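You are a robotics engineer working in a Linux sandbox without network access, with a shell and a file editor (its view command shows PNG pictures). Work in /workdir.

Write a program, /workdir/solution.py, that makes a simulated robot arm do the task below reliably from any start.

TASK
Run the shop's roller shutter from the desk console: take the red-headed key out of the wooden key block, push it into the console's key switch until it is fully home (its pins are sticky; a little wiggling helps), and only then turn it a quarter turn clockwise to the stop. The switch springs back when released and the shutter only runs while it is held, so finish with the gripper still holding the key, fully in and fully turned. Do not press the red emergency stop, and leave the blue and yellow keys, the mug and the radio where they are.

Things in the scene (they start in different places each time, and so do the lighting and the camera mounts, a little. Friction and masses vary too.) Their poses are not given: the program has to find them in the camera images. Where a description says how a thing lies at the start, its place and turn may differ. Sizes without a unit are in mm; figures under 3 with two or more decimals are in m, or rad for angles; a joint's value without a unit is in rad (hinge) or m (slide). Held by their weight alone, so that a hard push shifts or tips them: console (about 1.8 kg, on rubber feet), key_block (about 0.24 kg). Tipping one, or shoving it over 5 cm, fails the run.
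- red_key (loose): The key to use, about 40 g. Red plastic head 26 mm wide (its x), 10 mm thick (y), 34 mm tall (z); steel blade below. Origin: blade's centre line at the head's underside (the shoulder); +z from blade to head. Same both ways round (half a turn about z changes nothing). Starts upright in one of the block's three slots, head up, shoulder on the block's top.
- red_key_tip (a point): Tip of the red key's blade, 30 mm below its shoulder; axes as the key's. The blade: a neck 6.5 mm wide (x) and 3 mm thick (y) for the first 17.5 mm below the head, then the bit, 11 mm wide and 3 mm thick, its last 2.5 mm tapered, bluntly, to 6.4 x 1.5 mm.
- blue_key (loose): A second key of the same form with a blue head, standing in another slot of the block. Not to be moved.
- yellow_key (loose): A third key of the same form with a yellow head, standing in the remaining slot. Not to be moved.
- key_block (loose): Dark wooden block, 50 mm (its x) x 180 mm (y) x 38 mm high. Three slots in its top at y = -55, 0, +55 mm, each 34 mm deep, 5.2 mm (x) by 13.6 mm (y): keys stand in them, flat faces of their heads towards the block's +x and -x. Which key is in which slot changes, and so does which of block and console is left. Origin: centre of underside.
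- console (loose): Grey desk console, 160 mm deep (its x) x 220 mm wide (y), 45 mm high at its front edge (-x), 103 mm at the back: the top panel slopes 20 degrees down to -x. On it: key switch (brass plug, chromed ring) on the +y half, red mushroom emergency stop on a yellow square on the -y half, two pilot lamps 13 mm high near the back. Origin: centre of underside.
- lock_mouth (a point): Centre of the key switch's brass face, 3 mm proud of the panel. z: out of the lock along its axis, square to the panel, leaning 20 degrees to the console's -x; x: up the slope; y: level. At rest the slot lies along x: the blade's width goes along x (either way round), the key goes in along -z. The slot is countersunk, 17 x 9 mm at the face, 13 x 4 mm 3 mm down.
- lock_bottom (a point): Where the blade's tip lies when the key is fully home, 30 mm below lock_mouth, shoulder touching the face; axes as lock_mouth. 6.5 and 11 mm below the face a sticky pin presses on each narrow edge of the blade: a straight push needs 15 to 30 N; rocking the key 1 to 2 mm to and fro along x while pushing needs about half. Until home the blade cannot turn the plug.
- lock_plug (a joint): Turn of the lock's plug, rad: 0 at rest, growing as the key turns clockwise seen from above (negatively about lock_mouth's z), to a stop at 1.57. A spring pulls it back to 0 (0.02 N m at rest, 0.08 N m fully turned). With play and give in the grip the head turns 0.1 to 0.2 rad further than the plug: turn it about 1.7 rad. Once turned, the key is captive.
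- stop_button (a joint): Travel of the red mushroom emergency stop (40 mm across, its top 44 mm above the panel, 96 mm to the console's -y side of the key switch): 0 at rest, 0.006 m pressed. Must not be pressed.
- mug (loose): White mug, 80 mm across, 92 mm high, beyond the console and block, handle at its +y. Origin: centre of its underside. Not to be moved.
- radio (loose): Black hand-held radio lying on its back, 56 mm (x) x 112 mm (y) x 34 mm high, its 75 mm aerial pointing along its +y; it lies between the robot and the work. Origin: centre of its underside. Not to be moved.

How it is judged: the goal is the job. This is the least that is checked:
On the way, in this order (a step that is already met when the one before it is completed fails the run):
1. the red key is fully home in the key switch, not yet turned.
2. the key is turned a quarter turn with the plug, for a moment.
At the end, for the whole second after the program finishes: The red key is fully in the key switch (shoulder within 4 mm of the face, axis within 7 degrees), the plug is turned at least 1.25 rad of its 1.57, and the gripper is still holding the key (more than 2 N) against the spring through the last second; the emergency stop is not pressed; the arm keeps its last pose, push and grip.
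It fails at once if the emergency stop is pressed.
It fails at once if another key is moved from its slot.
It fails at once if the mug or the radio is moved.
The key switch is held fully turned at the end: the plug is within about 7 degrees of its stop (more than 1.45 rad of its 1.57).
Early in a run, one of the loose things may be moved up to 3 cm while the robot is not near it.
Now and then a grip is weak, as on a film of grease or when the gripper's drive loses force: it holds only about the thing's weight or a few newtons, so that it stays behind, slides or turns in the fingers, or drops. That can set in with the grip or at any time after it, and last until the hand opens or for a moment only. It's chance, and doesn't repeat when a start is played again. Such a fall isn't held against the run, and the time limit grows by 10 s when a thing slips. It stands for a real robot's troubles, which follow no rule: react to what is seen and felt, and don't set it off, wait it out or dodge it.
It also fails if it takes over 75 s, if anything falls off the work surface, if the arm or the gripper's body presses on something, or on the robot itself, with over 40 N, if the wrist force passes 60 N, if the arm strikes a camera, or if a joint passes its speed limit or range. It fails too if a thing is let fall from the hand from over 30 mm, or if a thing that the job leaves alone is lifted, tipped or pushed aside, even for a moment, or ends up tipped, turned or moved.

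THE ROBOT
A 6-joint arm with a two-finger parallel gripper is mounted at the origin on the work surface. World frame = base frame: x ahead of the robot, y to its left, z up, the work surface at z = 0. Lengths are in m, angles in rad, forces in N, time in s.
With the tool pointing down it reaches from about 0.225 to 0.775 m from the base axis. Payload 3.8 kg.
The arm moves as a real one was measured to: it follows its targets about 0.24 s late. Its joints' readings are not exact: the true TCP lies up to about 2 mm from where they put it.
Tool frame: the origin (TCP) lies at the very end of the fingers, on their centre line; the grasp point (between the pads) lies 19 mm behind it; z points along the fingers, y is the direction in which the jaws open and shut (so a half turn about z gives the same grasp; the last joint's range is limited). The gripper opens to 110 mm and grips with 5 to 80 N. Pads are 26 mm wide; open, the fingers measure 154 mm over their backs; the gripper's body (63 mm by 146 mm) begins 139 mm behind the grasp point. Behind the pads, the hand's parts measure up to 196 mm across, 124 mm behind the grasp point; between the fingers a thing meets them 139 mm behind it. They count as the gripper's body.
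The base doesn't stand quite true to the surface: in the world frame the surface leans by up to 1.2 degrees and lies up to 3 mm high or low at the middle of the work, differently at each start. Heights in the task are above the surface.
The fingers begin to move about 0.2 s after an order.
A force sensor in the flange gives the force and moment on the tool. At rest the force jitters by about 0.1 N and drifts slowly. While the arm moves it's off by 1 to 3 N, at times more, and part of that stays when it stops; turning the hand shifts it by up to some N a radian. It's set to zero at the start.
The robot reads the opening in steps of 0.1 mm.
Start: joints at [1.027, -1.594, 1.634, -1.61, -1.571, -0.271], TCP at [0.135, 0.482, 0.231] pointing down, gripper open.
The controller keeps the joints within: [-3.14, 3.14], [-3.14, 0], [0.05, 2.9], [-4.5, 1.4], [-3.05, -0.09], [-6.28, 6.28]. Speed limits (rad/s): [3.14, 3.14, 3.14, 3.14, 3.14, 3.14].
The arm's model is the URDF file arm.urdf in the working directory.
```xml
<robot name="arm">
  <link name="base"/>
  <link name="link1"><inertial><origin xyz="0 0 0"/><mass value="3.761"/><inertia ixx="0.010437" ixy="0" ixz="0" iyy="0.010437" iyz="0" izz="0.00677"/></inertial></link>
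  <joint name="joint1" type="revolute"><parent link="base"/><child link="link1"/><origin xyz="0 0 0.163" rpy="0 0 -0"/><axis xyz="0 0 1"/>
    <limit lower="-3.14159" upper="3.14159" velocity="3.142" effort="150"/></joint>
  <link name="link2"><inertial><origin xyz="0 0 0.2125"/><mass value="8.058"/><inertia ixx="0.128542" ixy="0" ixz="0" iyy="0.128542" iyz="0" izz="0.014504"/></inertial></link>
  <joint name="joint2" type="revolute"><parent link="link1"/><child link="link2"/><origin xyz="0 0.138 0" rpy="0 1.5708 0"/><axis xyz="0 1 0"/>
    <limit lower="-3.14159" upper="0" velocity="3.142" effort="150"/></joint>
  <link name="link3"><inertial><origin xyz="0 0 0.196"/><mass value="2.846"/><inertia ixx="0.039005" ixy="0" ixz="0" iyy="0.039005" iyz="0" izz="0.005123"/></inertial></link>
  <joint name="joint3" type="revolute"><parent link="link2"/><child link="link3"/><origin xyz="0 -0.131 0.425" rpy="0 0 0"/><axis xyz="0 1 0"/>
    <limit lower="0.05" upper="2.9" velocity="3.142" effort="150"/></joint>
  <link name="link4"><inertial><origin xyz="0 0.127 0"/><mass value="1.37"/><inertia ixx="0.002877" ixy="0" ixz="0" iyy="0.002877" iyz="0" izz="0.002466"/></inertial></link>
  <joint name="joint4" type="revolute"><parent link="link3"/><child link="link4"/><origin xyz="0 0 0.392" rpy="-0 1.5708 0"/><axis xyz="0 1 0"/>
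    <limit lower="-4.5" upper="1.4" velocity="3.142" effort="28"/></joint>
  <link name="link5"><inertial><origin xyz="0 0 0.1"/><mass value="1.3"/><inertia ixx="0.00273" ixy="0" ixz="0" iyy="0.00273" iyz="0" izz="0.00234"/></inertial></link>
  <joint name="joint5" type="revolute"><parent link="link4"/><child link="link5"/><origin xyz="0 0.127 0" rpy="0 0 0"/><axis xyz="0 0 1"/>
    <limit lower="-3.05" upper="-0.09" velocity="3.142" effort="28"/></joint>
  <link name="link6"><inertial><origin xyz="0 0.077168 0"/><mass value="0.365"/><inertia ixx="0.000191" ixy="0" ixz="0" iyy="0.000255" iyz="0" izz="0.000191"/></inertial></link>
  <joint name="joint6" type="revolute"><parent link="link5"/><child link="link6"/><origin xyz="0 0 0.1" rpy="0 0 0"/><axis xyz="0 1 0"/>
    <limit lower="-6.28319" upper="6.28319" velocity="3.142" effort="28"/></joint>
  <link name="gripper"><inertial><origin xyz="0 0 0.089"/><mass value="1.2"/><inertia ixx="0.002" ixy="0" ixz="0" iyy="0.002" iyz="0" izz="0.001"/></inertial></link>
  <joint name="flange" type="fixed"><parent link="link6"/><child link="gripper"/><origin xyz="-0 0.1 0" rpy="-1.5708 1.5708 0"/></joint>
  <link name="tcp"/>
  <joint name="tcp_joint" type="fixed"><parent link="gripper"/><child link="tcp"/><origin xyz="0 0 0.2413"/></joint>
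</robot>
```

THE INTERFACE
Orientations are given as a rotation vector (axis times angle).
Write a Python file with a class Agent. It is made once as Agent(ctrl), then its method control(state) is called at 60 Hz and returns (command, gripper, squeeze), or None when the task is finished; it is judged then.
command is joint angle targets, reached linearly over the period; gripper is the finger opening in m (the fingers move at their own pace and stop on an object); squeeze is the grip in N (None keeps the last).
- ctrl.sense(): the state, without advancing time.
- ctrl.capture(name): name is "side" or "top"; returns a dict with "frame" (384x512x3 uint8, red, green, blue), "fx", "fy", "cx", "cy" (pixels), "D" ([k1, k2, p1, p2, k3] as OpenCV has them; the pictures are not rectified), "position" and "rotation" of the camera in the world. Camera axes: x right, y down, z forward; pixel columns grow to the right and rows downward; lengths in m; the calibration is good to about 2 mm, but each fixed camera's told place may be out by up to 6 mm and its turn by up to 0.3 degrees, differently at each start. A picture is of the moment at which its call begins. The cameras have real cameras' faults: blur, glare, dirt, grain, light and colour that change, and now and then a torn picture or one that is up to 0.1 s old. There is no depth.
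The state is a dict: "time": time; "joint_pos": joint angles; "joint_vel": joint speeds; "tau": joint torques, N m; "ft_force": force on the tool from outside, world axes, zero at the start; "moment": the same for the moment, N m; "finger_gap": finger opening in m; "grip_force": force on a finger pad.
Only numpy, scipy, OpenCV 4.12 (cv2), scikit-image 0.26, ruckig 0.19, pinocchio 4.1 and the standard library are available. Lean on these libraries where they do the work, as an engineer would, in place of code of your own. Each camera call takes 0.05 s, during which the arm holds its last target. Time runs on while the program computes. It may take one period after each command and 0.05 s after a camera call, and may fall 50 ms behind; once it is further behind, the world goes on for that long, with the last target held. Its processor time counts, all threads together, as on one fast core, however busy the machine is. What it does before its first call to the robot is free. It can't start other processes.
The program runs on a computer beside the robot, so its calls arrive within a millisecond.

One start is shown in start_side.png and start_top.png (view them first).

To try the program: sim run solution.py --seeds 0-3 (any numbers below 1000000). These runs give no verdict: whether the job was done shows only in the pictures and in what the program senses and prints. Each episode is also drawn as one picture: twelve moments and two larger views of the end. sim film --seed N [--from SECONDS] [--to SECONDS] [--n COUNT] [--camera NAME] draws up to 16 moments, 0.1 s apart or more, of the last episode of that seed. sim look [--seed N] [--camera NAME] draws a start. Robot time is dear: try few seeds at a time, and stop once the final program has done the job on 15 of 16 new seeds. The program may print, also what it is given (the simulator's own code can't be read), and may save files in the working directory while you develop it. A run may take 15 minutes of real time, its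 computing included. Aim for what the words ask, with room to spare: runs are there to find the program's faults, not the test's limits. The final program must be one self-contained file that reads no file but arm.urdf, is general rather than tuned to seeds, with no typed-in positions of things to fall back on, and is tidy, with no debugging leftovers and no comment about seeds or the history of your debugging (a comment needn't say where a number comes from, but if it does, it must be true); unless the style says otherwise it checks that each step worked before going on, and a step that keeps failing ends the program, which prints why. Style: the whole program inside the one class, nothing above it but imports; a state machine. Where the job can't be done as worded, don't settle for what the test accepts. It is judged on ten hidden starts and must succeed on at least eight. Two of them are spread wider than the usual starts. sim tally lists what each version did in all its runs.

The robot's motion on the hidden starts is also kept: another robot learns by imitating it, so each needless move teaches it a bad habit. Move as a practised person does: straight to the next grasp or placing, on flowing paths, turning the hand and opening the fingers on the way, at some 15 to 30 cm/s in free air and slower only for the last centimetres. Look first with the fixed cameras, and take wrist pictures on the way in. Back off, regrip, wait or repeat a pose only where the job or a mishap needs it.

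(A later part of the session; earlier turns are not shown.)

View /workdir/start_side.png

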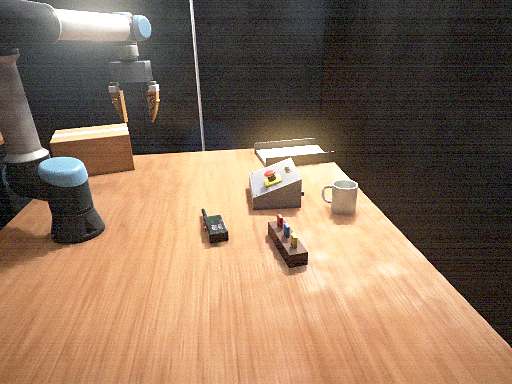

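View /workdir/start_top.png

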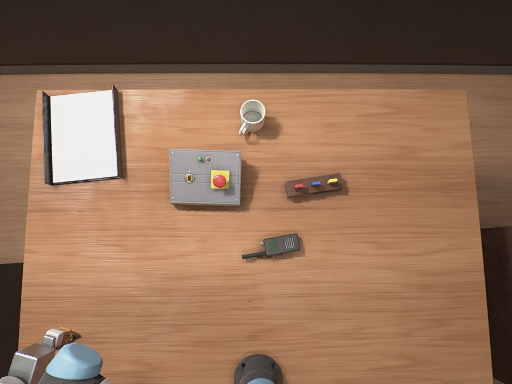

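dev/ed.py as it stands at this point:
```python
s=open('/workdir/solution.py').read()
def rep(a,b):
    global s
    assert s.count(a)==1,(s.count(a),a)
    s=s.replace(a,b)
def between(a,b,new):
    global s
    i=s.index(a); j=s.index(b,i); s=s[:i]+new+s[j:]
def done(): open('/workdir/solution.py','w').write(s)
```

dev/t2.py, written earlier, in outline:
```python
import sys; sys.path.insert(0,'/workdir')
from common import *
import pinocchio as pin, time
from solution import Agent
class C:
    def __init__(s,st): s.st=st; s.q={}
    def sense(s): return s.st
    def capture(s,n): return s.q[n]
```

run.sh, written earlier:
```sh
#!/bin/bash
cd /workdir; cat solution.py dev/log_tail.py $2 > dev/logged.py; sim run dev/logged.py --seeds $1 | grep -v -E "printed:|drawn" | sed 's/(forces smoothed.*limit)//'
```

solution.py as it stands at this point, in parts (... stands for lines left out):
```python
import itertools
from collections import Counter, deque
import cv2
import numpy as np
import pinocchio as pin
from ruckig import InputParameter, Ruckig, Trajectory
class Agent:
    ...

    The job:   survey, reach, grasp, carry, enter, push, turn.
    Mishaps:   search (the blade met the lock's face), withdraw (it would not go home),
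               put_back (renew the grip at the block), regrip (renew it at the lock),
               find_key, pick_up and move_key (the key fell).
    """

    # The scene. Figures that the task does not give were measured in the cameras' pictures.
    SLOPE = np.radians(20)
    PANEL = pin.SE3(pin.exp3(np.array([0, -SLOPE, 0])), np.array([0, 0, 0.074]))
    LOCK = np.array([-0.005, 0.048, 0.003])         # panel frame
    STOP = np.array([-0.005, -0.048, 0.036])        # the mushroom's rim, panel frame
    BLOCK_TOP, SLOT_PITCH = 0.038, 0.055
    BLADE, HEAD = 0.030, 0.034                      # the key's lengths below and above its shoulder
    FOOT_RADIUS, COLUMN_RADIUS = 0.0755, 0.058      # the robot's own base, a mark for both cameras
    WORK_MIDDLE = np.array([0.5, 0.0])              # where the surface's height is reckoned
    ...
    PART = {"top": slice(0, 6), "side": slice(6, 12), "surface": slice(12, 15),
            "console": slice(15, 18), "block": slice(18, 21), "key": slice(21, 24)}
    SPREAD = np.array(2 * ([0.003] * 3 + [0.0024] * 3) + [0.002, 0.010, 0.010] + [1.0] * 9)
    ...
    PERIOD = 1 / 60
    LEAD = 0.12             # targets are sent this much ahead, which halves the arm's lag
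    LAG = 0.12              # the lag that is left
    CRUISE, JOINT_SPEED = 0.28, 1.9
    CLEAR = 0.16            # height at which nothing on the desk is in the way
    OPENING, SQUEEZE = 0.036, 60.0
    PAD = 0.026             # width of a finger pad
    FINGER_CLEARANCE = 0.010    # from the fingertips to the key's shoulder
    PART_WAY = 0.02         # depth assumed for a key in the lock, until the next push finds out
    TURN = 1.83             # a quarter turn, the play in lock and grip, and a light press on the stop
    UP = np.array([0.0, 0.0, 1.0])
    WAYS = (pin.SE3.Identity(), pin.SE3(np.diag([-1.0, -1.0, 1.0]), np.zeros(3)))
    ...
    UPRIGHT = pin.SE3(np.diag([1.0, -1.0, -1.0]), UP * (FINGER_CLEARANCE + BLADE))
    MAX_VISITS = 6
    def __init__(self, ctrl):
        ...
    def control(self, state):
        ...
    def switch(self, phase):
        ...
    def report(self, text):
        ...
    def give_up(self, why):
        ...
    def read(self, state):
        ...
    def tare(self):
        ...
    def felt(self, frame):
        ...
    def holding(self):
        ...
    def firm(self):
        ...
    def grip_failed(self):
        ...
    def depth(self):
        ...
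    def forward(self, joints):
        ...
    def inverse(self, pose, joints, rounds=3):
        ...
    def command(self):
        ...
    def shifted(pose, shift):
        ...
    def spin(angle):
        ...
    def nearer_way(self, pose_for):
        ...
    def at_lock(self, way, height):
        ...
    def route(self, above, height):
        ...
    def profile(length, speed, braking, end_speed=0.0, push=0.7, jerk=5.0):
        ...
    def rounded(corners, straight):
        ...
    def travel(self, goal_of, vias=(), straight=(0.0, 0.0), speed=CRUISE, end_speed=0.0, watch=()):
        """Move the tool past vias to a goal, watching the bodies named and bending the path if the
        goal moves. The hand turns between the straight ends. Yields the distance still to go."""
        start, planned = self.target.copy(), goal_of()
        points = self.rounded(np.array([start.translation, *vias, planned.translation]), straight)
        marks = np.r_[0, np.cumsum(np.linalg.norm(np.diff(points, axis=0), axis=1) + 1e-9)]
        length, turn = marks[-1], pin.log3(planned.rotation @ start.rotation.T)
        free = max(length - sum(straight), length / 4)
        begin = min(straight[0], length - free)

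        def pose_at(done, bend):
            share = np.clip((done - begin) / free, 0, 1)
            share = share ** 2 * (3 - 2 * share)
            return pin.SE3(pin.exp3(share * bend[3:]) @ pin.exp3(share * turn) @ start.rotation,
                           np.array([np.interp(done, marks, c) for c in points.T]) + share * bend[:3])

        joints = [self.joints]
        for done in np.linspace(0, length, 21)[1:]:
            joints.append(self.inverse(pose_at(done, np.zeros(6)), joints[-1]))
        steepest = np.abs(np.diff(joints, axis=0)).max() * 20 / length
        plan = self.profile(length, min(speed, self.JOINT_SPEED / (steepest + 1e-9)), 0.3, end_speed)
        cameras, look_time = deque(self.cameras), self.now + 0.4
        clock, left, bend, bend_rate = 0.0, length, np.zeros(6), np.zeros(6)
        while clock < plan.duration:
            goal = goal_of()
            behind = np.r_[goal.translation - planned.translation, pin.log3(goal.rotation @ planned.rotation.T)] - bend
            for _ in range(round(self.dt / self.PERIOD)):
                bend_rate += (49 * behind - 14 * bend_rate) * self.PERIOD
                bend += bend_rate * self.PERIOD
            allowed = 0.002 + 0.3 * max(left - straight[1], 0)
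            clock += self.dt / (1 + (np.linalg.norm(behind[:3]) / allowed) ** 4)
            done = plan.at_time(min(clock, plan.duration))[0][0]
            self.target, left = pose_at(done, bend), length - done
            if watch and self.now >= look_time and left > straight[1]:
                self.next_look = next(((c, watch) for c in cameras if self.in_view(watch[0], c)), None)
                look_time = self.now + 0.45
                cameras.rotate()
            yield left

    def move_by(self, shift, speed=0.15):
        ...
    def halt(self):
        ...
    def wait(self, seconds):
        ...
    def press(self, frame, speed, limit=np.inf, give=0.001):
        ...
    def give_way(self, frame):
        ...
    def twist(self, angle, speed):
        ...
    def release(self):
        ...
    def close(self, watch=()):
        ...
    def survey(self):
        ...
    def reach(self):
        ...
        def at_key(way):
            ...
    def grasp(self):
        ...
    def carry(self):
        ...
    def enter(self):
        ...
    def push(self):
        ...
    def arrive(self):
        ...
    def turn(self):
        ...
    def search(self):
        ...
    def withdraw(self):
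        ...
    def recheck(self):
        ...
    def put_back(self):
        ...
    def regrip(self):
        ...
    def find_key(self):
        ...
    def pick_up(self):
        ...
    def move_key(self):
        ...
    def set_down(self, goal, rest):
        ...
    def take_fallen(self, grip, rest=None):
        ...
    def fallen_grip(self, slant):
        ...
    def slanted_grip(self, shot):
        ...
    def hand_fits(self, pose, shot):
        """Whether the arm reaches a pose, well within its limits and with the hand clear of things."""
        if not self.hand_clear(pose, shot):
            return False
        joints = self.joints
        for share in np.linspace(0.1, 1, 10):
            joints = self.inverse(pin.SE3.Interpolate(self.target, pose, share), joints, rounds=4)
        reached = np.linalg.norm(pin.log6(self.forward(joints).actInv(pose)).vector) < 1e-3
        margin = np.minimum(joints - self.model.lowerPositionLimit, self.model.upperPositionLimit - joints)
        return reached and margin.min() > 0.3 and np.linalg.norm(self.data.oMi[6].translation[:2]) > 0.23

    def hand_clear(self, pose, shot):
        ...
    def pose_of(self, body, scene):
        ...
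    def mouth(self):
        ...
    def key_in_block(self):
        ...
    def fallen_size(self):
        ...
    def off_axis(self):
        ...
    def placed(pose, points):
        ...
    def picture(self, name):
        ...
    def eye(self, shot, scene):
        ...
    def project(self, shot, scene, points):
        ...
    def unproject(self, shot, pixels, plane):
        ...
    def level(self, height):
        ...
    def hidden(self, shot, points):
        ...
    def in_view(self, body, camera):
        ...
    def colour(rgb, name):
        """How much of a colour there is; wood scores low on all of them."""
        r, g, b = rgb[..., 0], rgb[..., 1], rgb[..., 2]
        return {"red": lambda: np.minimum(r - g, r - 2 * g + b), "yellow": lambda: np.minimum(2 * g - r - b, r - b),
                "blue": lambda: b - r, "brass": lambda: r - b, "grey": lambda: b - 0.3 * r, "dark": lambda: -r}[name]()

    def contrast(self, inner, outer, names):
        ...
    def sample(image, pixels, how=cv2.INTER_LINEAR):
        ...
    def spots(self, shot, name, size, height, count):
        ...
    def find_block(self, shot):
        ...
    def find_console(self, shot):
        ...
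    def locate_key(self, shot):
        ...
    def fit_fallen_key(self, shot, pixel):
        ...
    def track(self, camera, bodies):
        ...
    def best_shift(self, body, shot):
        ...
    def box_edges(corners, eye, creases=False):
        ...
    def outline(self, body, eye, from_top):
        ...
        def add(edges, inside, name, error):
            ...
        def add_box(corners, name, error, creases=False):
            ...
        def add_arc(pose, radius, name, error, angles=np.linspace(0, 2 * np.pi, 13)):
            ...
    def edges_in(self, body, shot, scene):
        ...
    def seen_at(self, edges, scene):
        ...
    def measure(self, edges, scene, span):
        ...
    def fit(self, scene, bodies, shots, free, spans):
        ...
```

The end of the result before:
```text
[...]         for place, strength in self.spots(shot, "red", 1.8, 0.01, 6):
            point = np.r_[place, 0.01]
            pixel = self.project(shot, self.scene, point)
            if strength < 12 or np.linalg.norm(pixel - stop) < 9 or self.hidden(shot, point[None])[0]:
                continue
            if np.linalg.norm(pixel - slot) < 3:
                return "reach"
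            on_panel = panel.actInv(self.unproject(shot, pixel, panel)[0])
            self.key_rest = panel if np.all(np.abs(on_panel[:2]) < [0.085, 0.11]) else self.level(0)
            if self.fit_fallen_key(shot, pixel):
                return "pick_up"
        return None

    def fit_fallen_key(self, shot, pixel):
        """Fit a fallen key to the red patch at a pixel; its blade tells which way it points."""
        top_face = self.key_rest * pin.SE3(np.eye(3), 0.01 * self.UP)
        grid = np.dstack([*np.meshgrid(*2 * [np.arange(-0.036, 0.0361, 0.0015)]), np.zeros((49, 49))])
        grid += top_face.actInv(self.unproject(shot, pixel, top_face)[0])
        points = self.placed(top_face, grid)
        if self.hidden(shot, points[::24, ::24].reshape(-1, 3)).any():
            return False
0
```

```bash
cd /workdir; cat > dev/edit8.py <<'EOF'
from ed import *
rep("Figures that the task does not give were measured in the cameras' pictures.","Sizes and offsets that the task does not give were checked against the cameras' pictures.")
rep("How much of a colour there is; wood scores low on all of them.","How much of a colour there is in each pixel.")
done()
EOF
python dev/edit8.py
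(cat dev/xf.py; cat <<'E'
    def pick_up(s):
        if not s.visits['move_key']: return 'move_key'
        return (yield from super().pick_up())
    def reach(s):
        if s.visits['reach']==1: s.scene[18:21]+=[.02,-.02,.05]
        return (yield from super().reach())
    def read(s,st):
        if s.shots and s.t0 is not None and not s.over and s.fault()[2]==.0099 and st['finger_gap']>.003:
            st=dict(st,grip_force=60.,finger_gap=s.gap)
        Logged.read(s,st)
FAULTS={38368:[3,22,0],40268:('carry',1.1,.016,.15),38467:('push',.7,.0099,99),41384:('carry',1.1,.016,.15)}
E
) > dev/x3.py; dev/run.sh 0-1 dev/x3.py; dev/run.sh 3-4 dev/x3.py
```

```text
seed 0: ran (22.32 s, 0.05 s of it while the program computed)
  peaks : {'wrist_N': 35.45, 'joint_speed': 0.44}
      0.6 top moved [ -0.    0.   -1.4 -19.9  19.9 -51.8   0.    0.    0. ]
      4.1 top moved [  2.8 -17.   -4.9   0.    0.    0.    0.    0.    0. ]
      8.4 s, search: feeling for the slot
     14.4 s, push: the key will not go in
     21.0 s, turn: the key is home and held against the stop
    r38368 reach@0.2 grasp@4.1 carry@4.5 enter@7.1 search@7.8 push@11.8 withdraw@14.4 recheck@15.8 carry@16.0 enter@16.5 push@17.3 turn@18.7 None@21.0
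      tip [ -0.3   0.1 -29.7] at push end [  1.7   1.5 -30.2] F [ 8.  10.8 13.3] Mz 0.20 gap 7.7 grip 60
seed 1: ran (17.25 s, 0.05 s of it while the program computed)
  peaks : {'wrist_N': 4.17, 'joint_speed': 0.62}
      0.6 top moved [ -0.    0.   -0.3 -20.   19.9 -44.3   0.    0.    0. ]
      2.4 side moved [ 23.1 -10.1   0.8   0.    0.    0.    0.    0.    0. ]
      5.1 s, carry: the key may have slipped in the fingers
      5.3 s, carry: the grip did not hold
      5.5 s, find_key: looking for the key
     15.8 s, move_key: giving up: the fallen key lies too close to something to be taken
    r40268 reach@0.2 grasp@3.4 carry@3.8 find_key@5.5 pick_up@7.0 move_key@7.0 pick_up@15.8 move_key@15.8 None@15.8
2 run
seed 3: ran (25.79 s, 0.06 s of it while the program computed)
  peaks : {'wrist_N': 20.9, 'joint_speed': 0.44}
      0.6 top moved [ -0.   -0.    0.6 -19.7  20.2 -46.5   0.    0.    0. ]
      1.9 side moved [21.1 -7.7  0.6 -0.1  0.  -0.6  0.   0.   0. ]
      3.7 s, carry: the key may have slipped in the fingers
      9.4 s, push: the grip did not hold
     24.5 s, turn: the key is home and held against the stop
    r38467 reach@0.2 grasp@3.0 carry@3.3 enter@5.5 push@7.3 withdraw@9.4 put_back@11.6 reach@17.2 grasp@17.5 carry@17.9 enter@20.0 push@20.8 turn@22.2 None@24.5
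      tip [ -0.6  -0.6 -29.2] at push end [  0.4  -1.8 -29.5] F [-7.8 -3.3 10.3] Mz 0.19 gap 6.4 grip 60
seed 4: ran (33.26 s, 0.06 s of it while the program computed)
  peaks : {'wrist_N': 30.17, 'joint_speed': 0.61}
      0.6 top moved [  0.    0.   -0.4 -20.2  19.9 -45.4   0.    0.    0. ]
      2.8 side moved [17.7 -9.8  5.2 -0.   0.1 -1.3  0.   0.   0. ]
      6.1 s, carry: the key may have slipped in the fingers
      6.3 s, carry: the grip did not hold
      6.5 s, find_key: looking for the key
     32.0 s, turn: the key is home and held against the stop
    r41384 reach@0.2 grasp@4.3 carry@4.7 find_key@6.5 pick_up@7.9 move_key@7.9 pick_up@17.3 carry@19.8 enter@23.2 push@23.9 regrip@26.2 push@29.4 turn@29.7 None@32.0
      tip [  1.    0.5 -30.3] at push end [  0.4   1.2 -30.9] F [-3.6  3.9  3.6] Mz 0.14 gap 6.8 grip 60
2 run
```

```bash
cd /workdir; cat > dev/t5.py <<'E'
from t2 import *
d=pickle.load(open('/workdir/data/r40268.pkl','rb'));S=d['shots'];c=C(S[0]['state']);c.q={s['name']:conv(s) for s in S[:2]};a=Agent(c);next(a.steps)
s=S[-1];a.scene=s['scene'].copy();a.read(s['state']);a.joints=s['state']['joint_pos'];a.target=a.tool;c.q['top']=conv(s);sh=a.picture('top');a.key_rest=a.level(0)
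print(a.scene[21:]*1e3,a.joints*57.3,d['log'][-130]['finger_gap'])
for a.on_edge in(False,True):
  for sl in(45,55,90):
    g=a.fallen_grip(np.radians(sl));print(sl,a.hand_clear(g,sh),a.hand_clear(g,a.cameras['top']),a.hand_fits(g,a.cameras['top']))
im=sh['image'].copy();u=a.project(sh,a.scene,a.pose_of('key',a.scene).translation).astype(int);cv2.circle(im,tuple(u.tolist()),12,(0,255,0))
save('/tmp/a.png',cv2.resize(np.hstack([S[-3]['frame'],im]),None,fx=1.8,fy=1.8))
E
python dev/t5.py
```

View /tmp/a.png

```text
[ 540.    -0.  3141.6] [ -13.7  -78.7   99.3 -109.6  -90.3 -359.6] 0.023100000000000002
45 True True False
55 True True False
90 True True False
45 True True False
55 True True False
90 True True False
```

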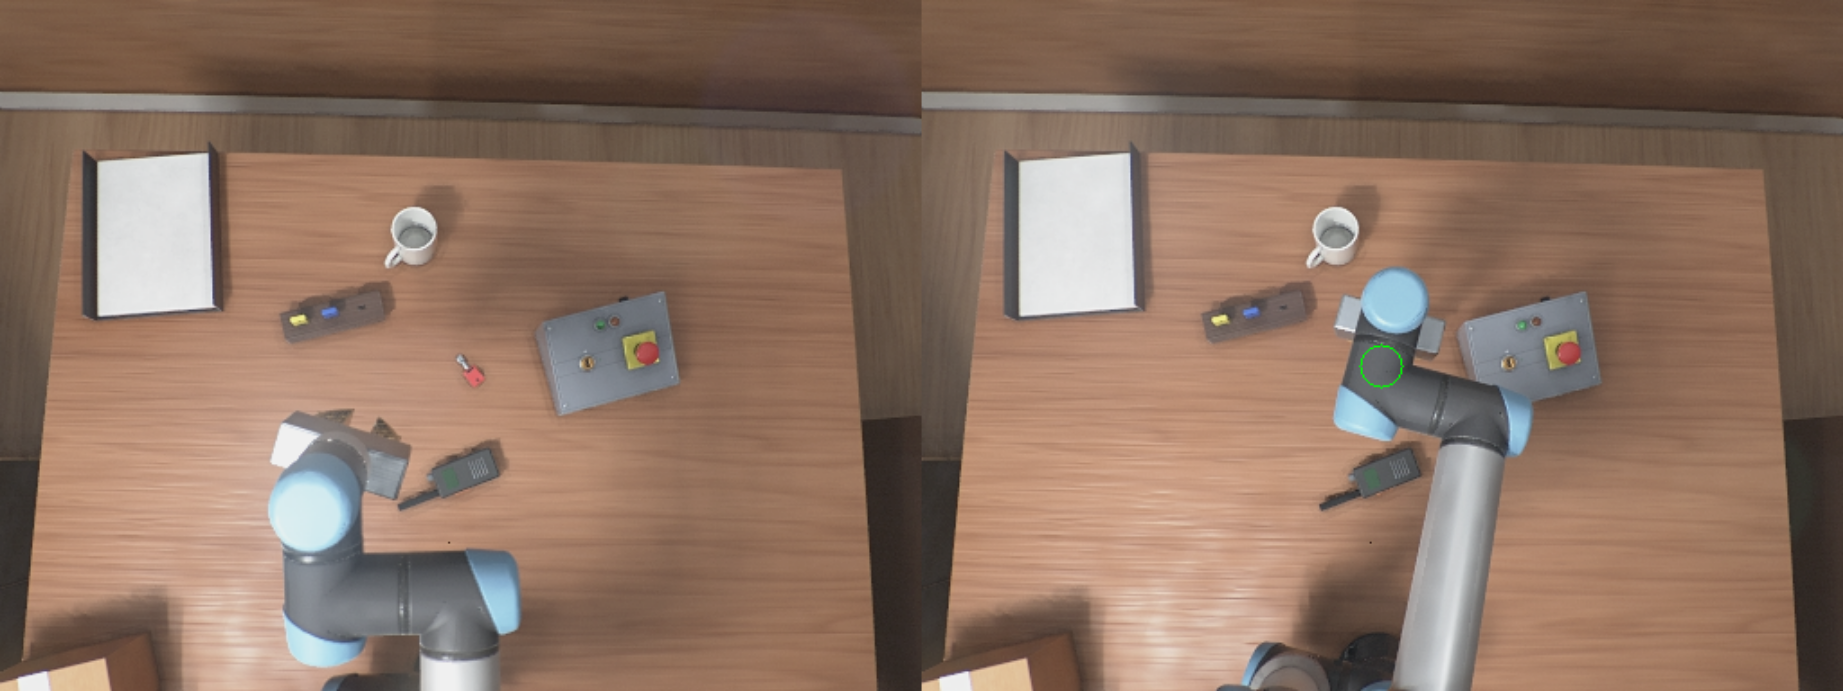

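```bash
cd /workdir; cat > dev/edit9.py <<'EOF'
from ed import *
rep('''        begin = min(straight[0], length - free)
''','''        begin, unwind = min(straight[0], length - free), 0.0
''')
rep('''            return pin.SE3(pin.exp3(share * bend[3:]) @ pin.exp3(share * turn) @ start.rotation,
                           np.array([np.interp(done, marks, c) for c in points.T]) + share * bend[:3])

        joints = [self.joints]
        for done in np.linspace(0, length, 21)[1:]:
            joints.append(self.inverse(pose_at(done, np.zeros(6)), joints[-1]))
''','''            rotation = pin.exp3(share * bend[3:]) @ pin.exp3(share * turn) @ start.rotation
            position = np.array([np.interp(done, marks, c) for c in points.T]) + share * bend[:3]
            return pin.SE3(rotation, position) * self.spin(share * unwind)

        def joint_path():
            poses = (pose_at(done, np.zeros(6)) for done in np.linspace(0, length, 21)[1:])
            return list(itertools.accumulate(poses, lambda at, pose: self.inverse(pose, at), initial=self.joints))

        joints = joint_path()
        if vias and not -5.2 < joints[-1][5] < 3.9:     # keep room in the last joint for turning the key
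            unwind = -2 * np.pi * np.sign(joints[-1][5])
            joints = joint_path()
''')
rep("margin.min() > 0.3","margin[:5].min() > 0.3")
done()
EOF
python dev/edit9.py; dev/run.sh 1 dev/x3.py; python - <<'E'
import pickle,numpy as np
L=pickle.load(open('/workdir/data/r40268.pkl','rb'))['log'];q=np.array([l['joint_pos'] for l in L]);print(q.min(0).round(2),q.max(0).round(2))
E
```

```text
seed 1: ran (32.7 s, 0.05 s of it while the program computed)
  peaks : {'wrist_N': 21.61, 'joint_speed': 0.62}
      0.6 top moved [ -0.    0.   -0.3 -20.   19.9 -44.3   0.    0.    0. ]
      2.4 side moved [ 23.1 -10.1   0.8   0.    0.    0.    0.    0.    0. ]
      5.1 s, carry: the key may have slipped in the fingers
      5.3 s, carry: the grip did not hold
      5.5 s, find_key: looking for the key
     31.4 s, turn: the key is home and held against the stop
    r40268 reach@0.2 grasp@3.4 carry@3.8 find_key@5.5 pick_up@7.0 move_key@7.0 pick_up@17.7 carry@20.7 enter@23.4 search@23.8 push@23.9 regrip@25.5 push@28.9 turn@29.1 None@31.4
      tip [  0.8   0.2 -30.4] at push end [  0.2  -1.  -30.6] F [  4.3 -11.8   4.9] Mz 0.01 gap 7.7 grip 60
1 run
[-0.82 -1.87  0.79 -3.29 -2.06 -4.12] [ 1.03 -0.64  2.38 -0.89 -1.28  3.93]
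```

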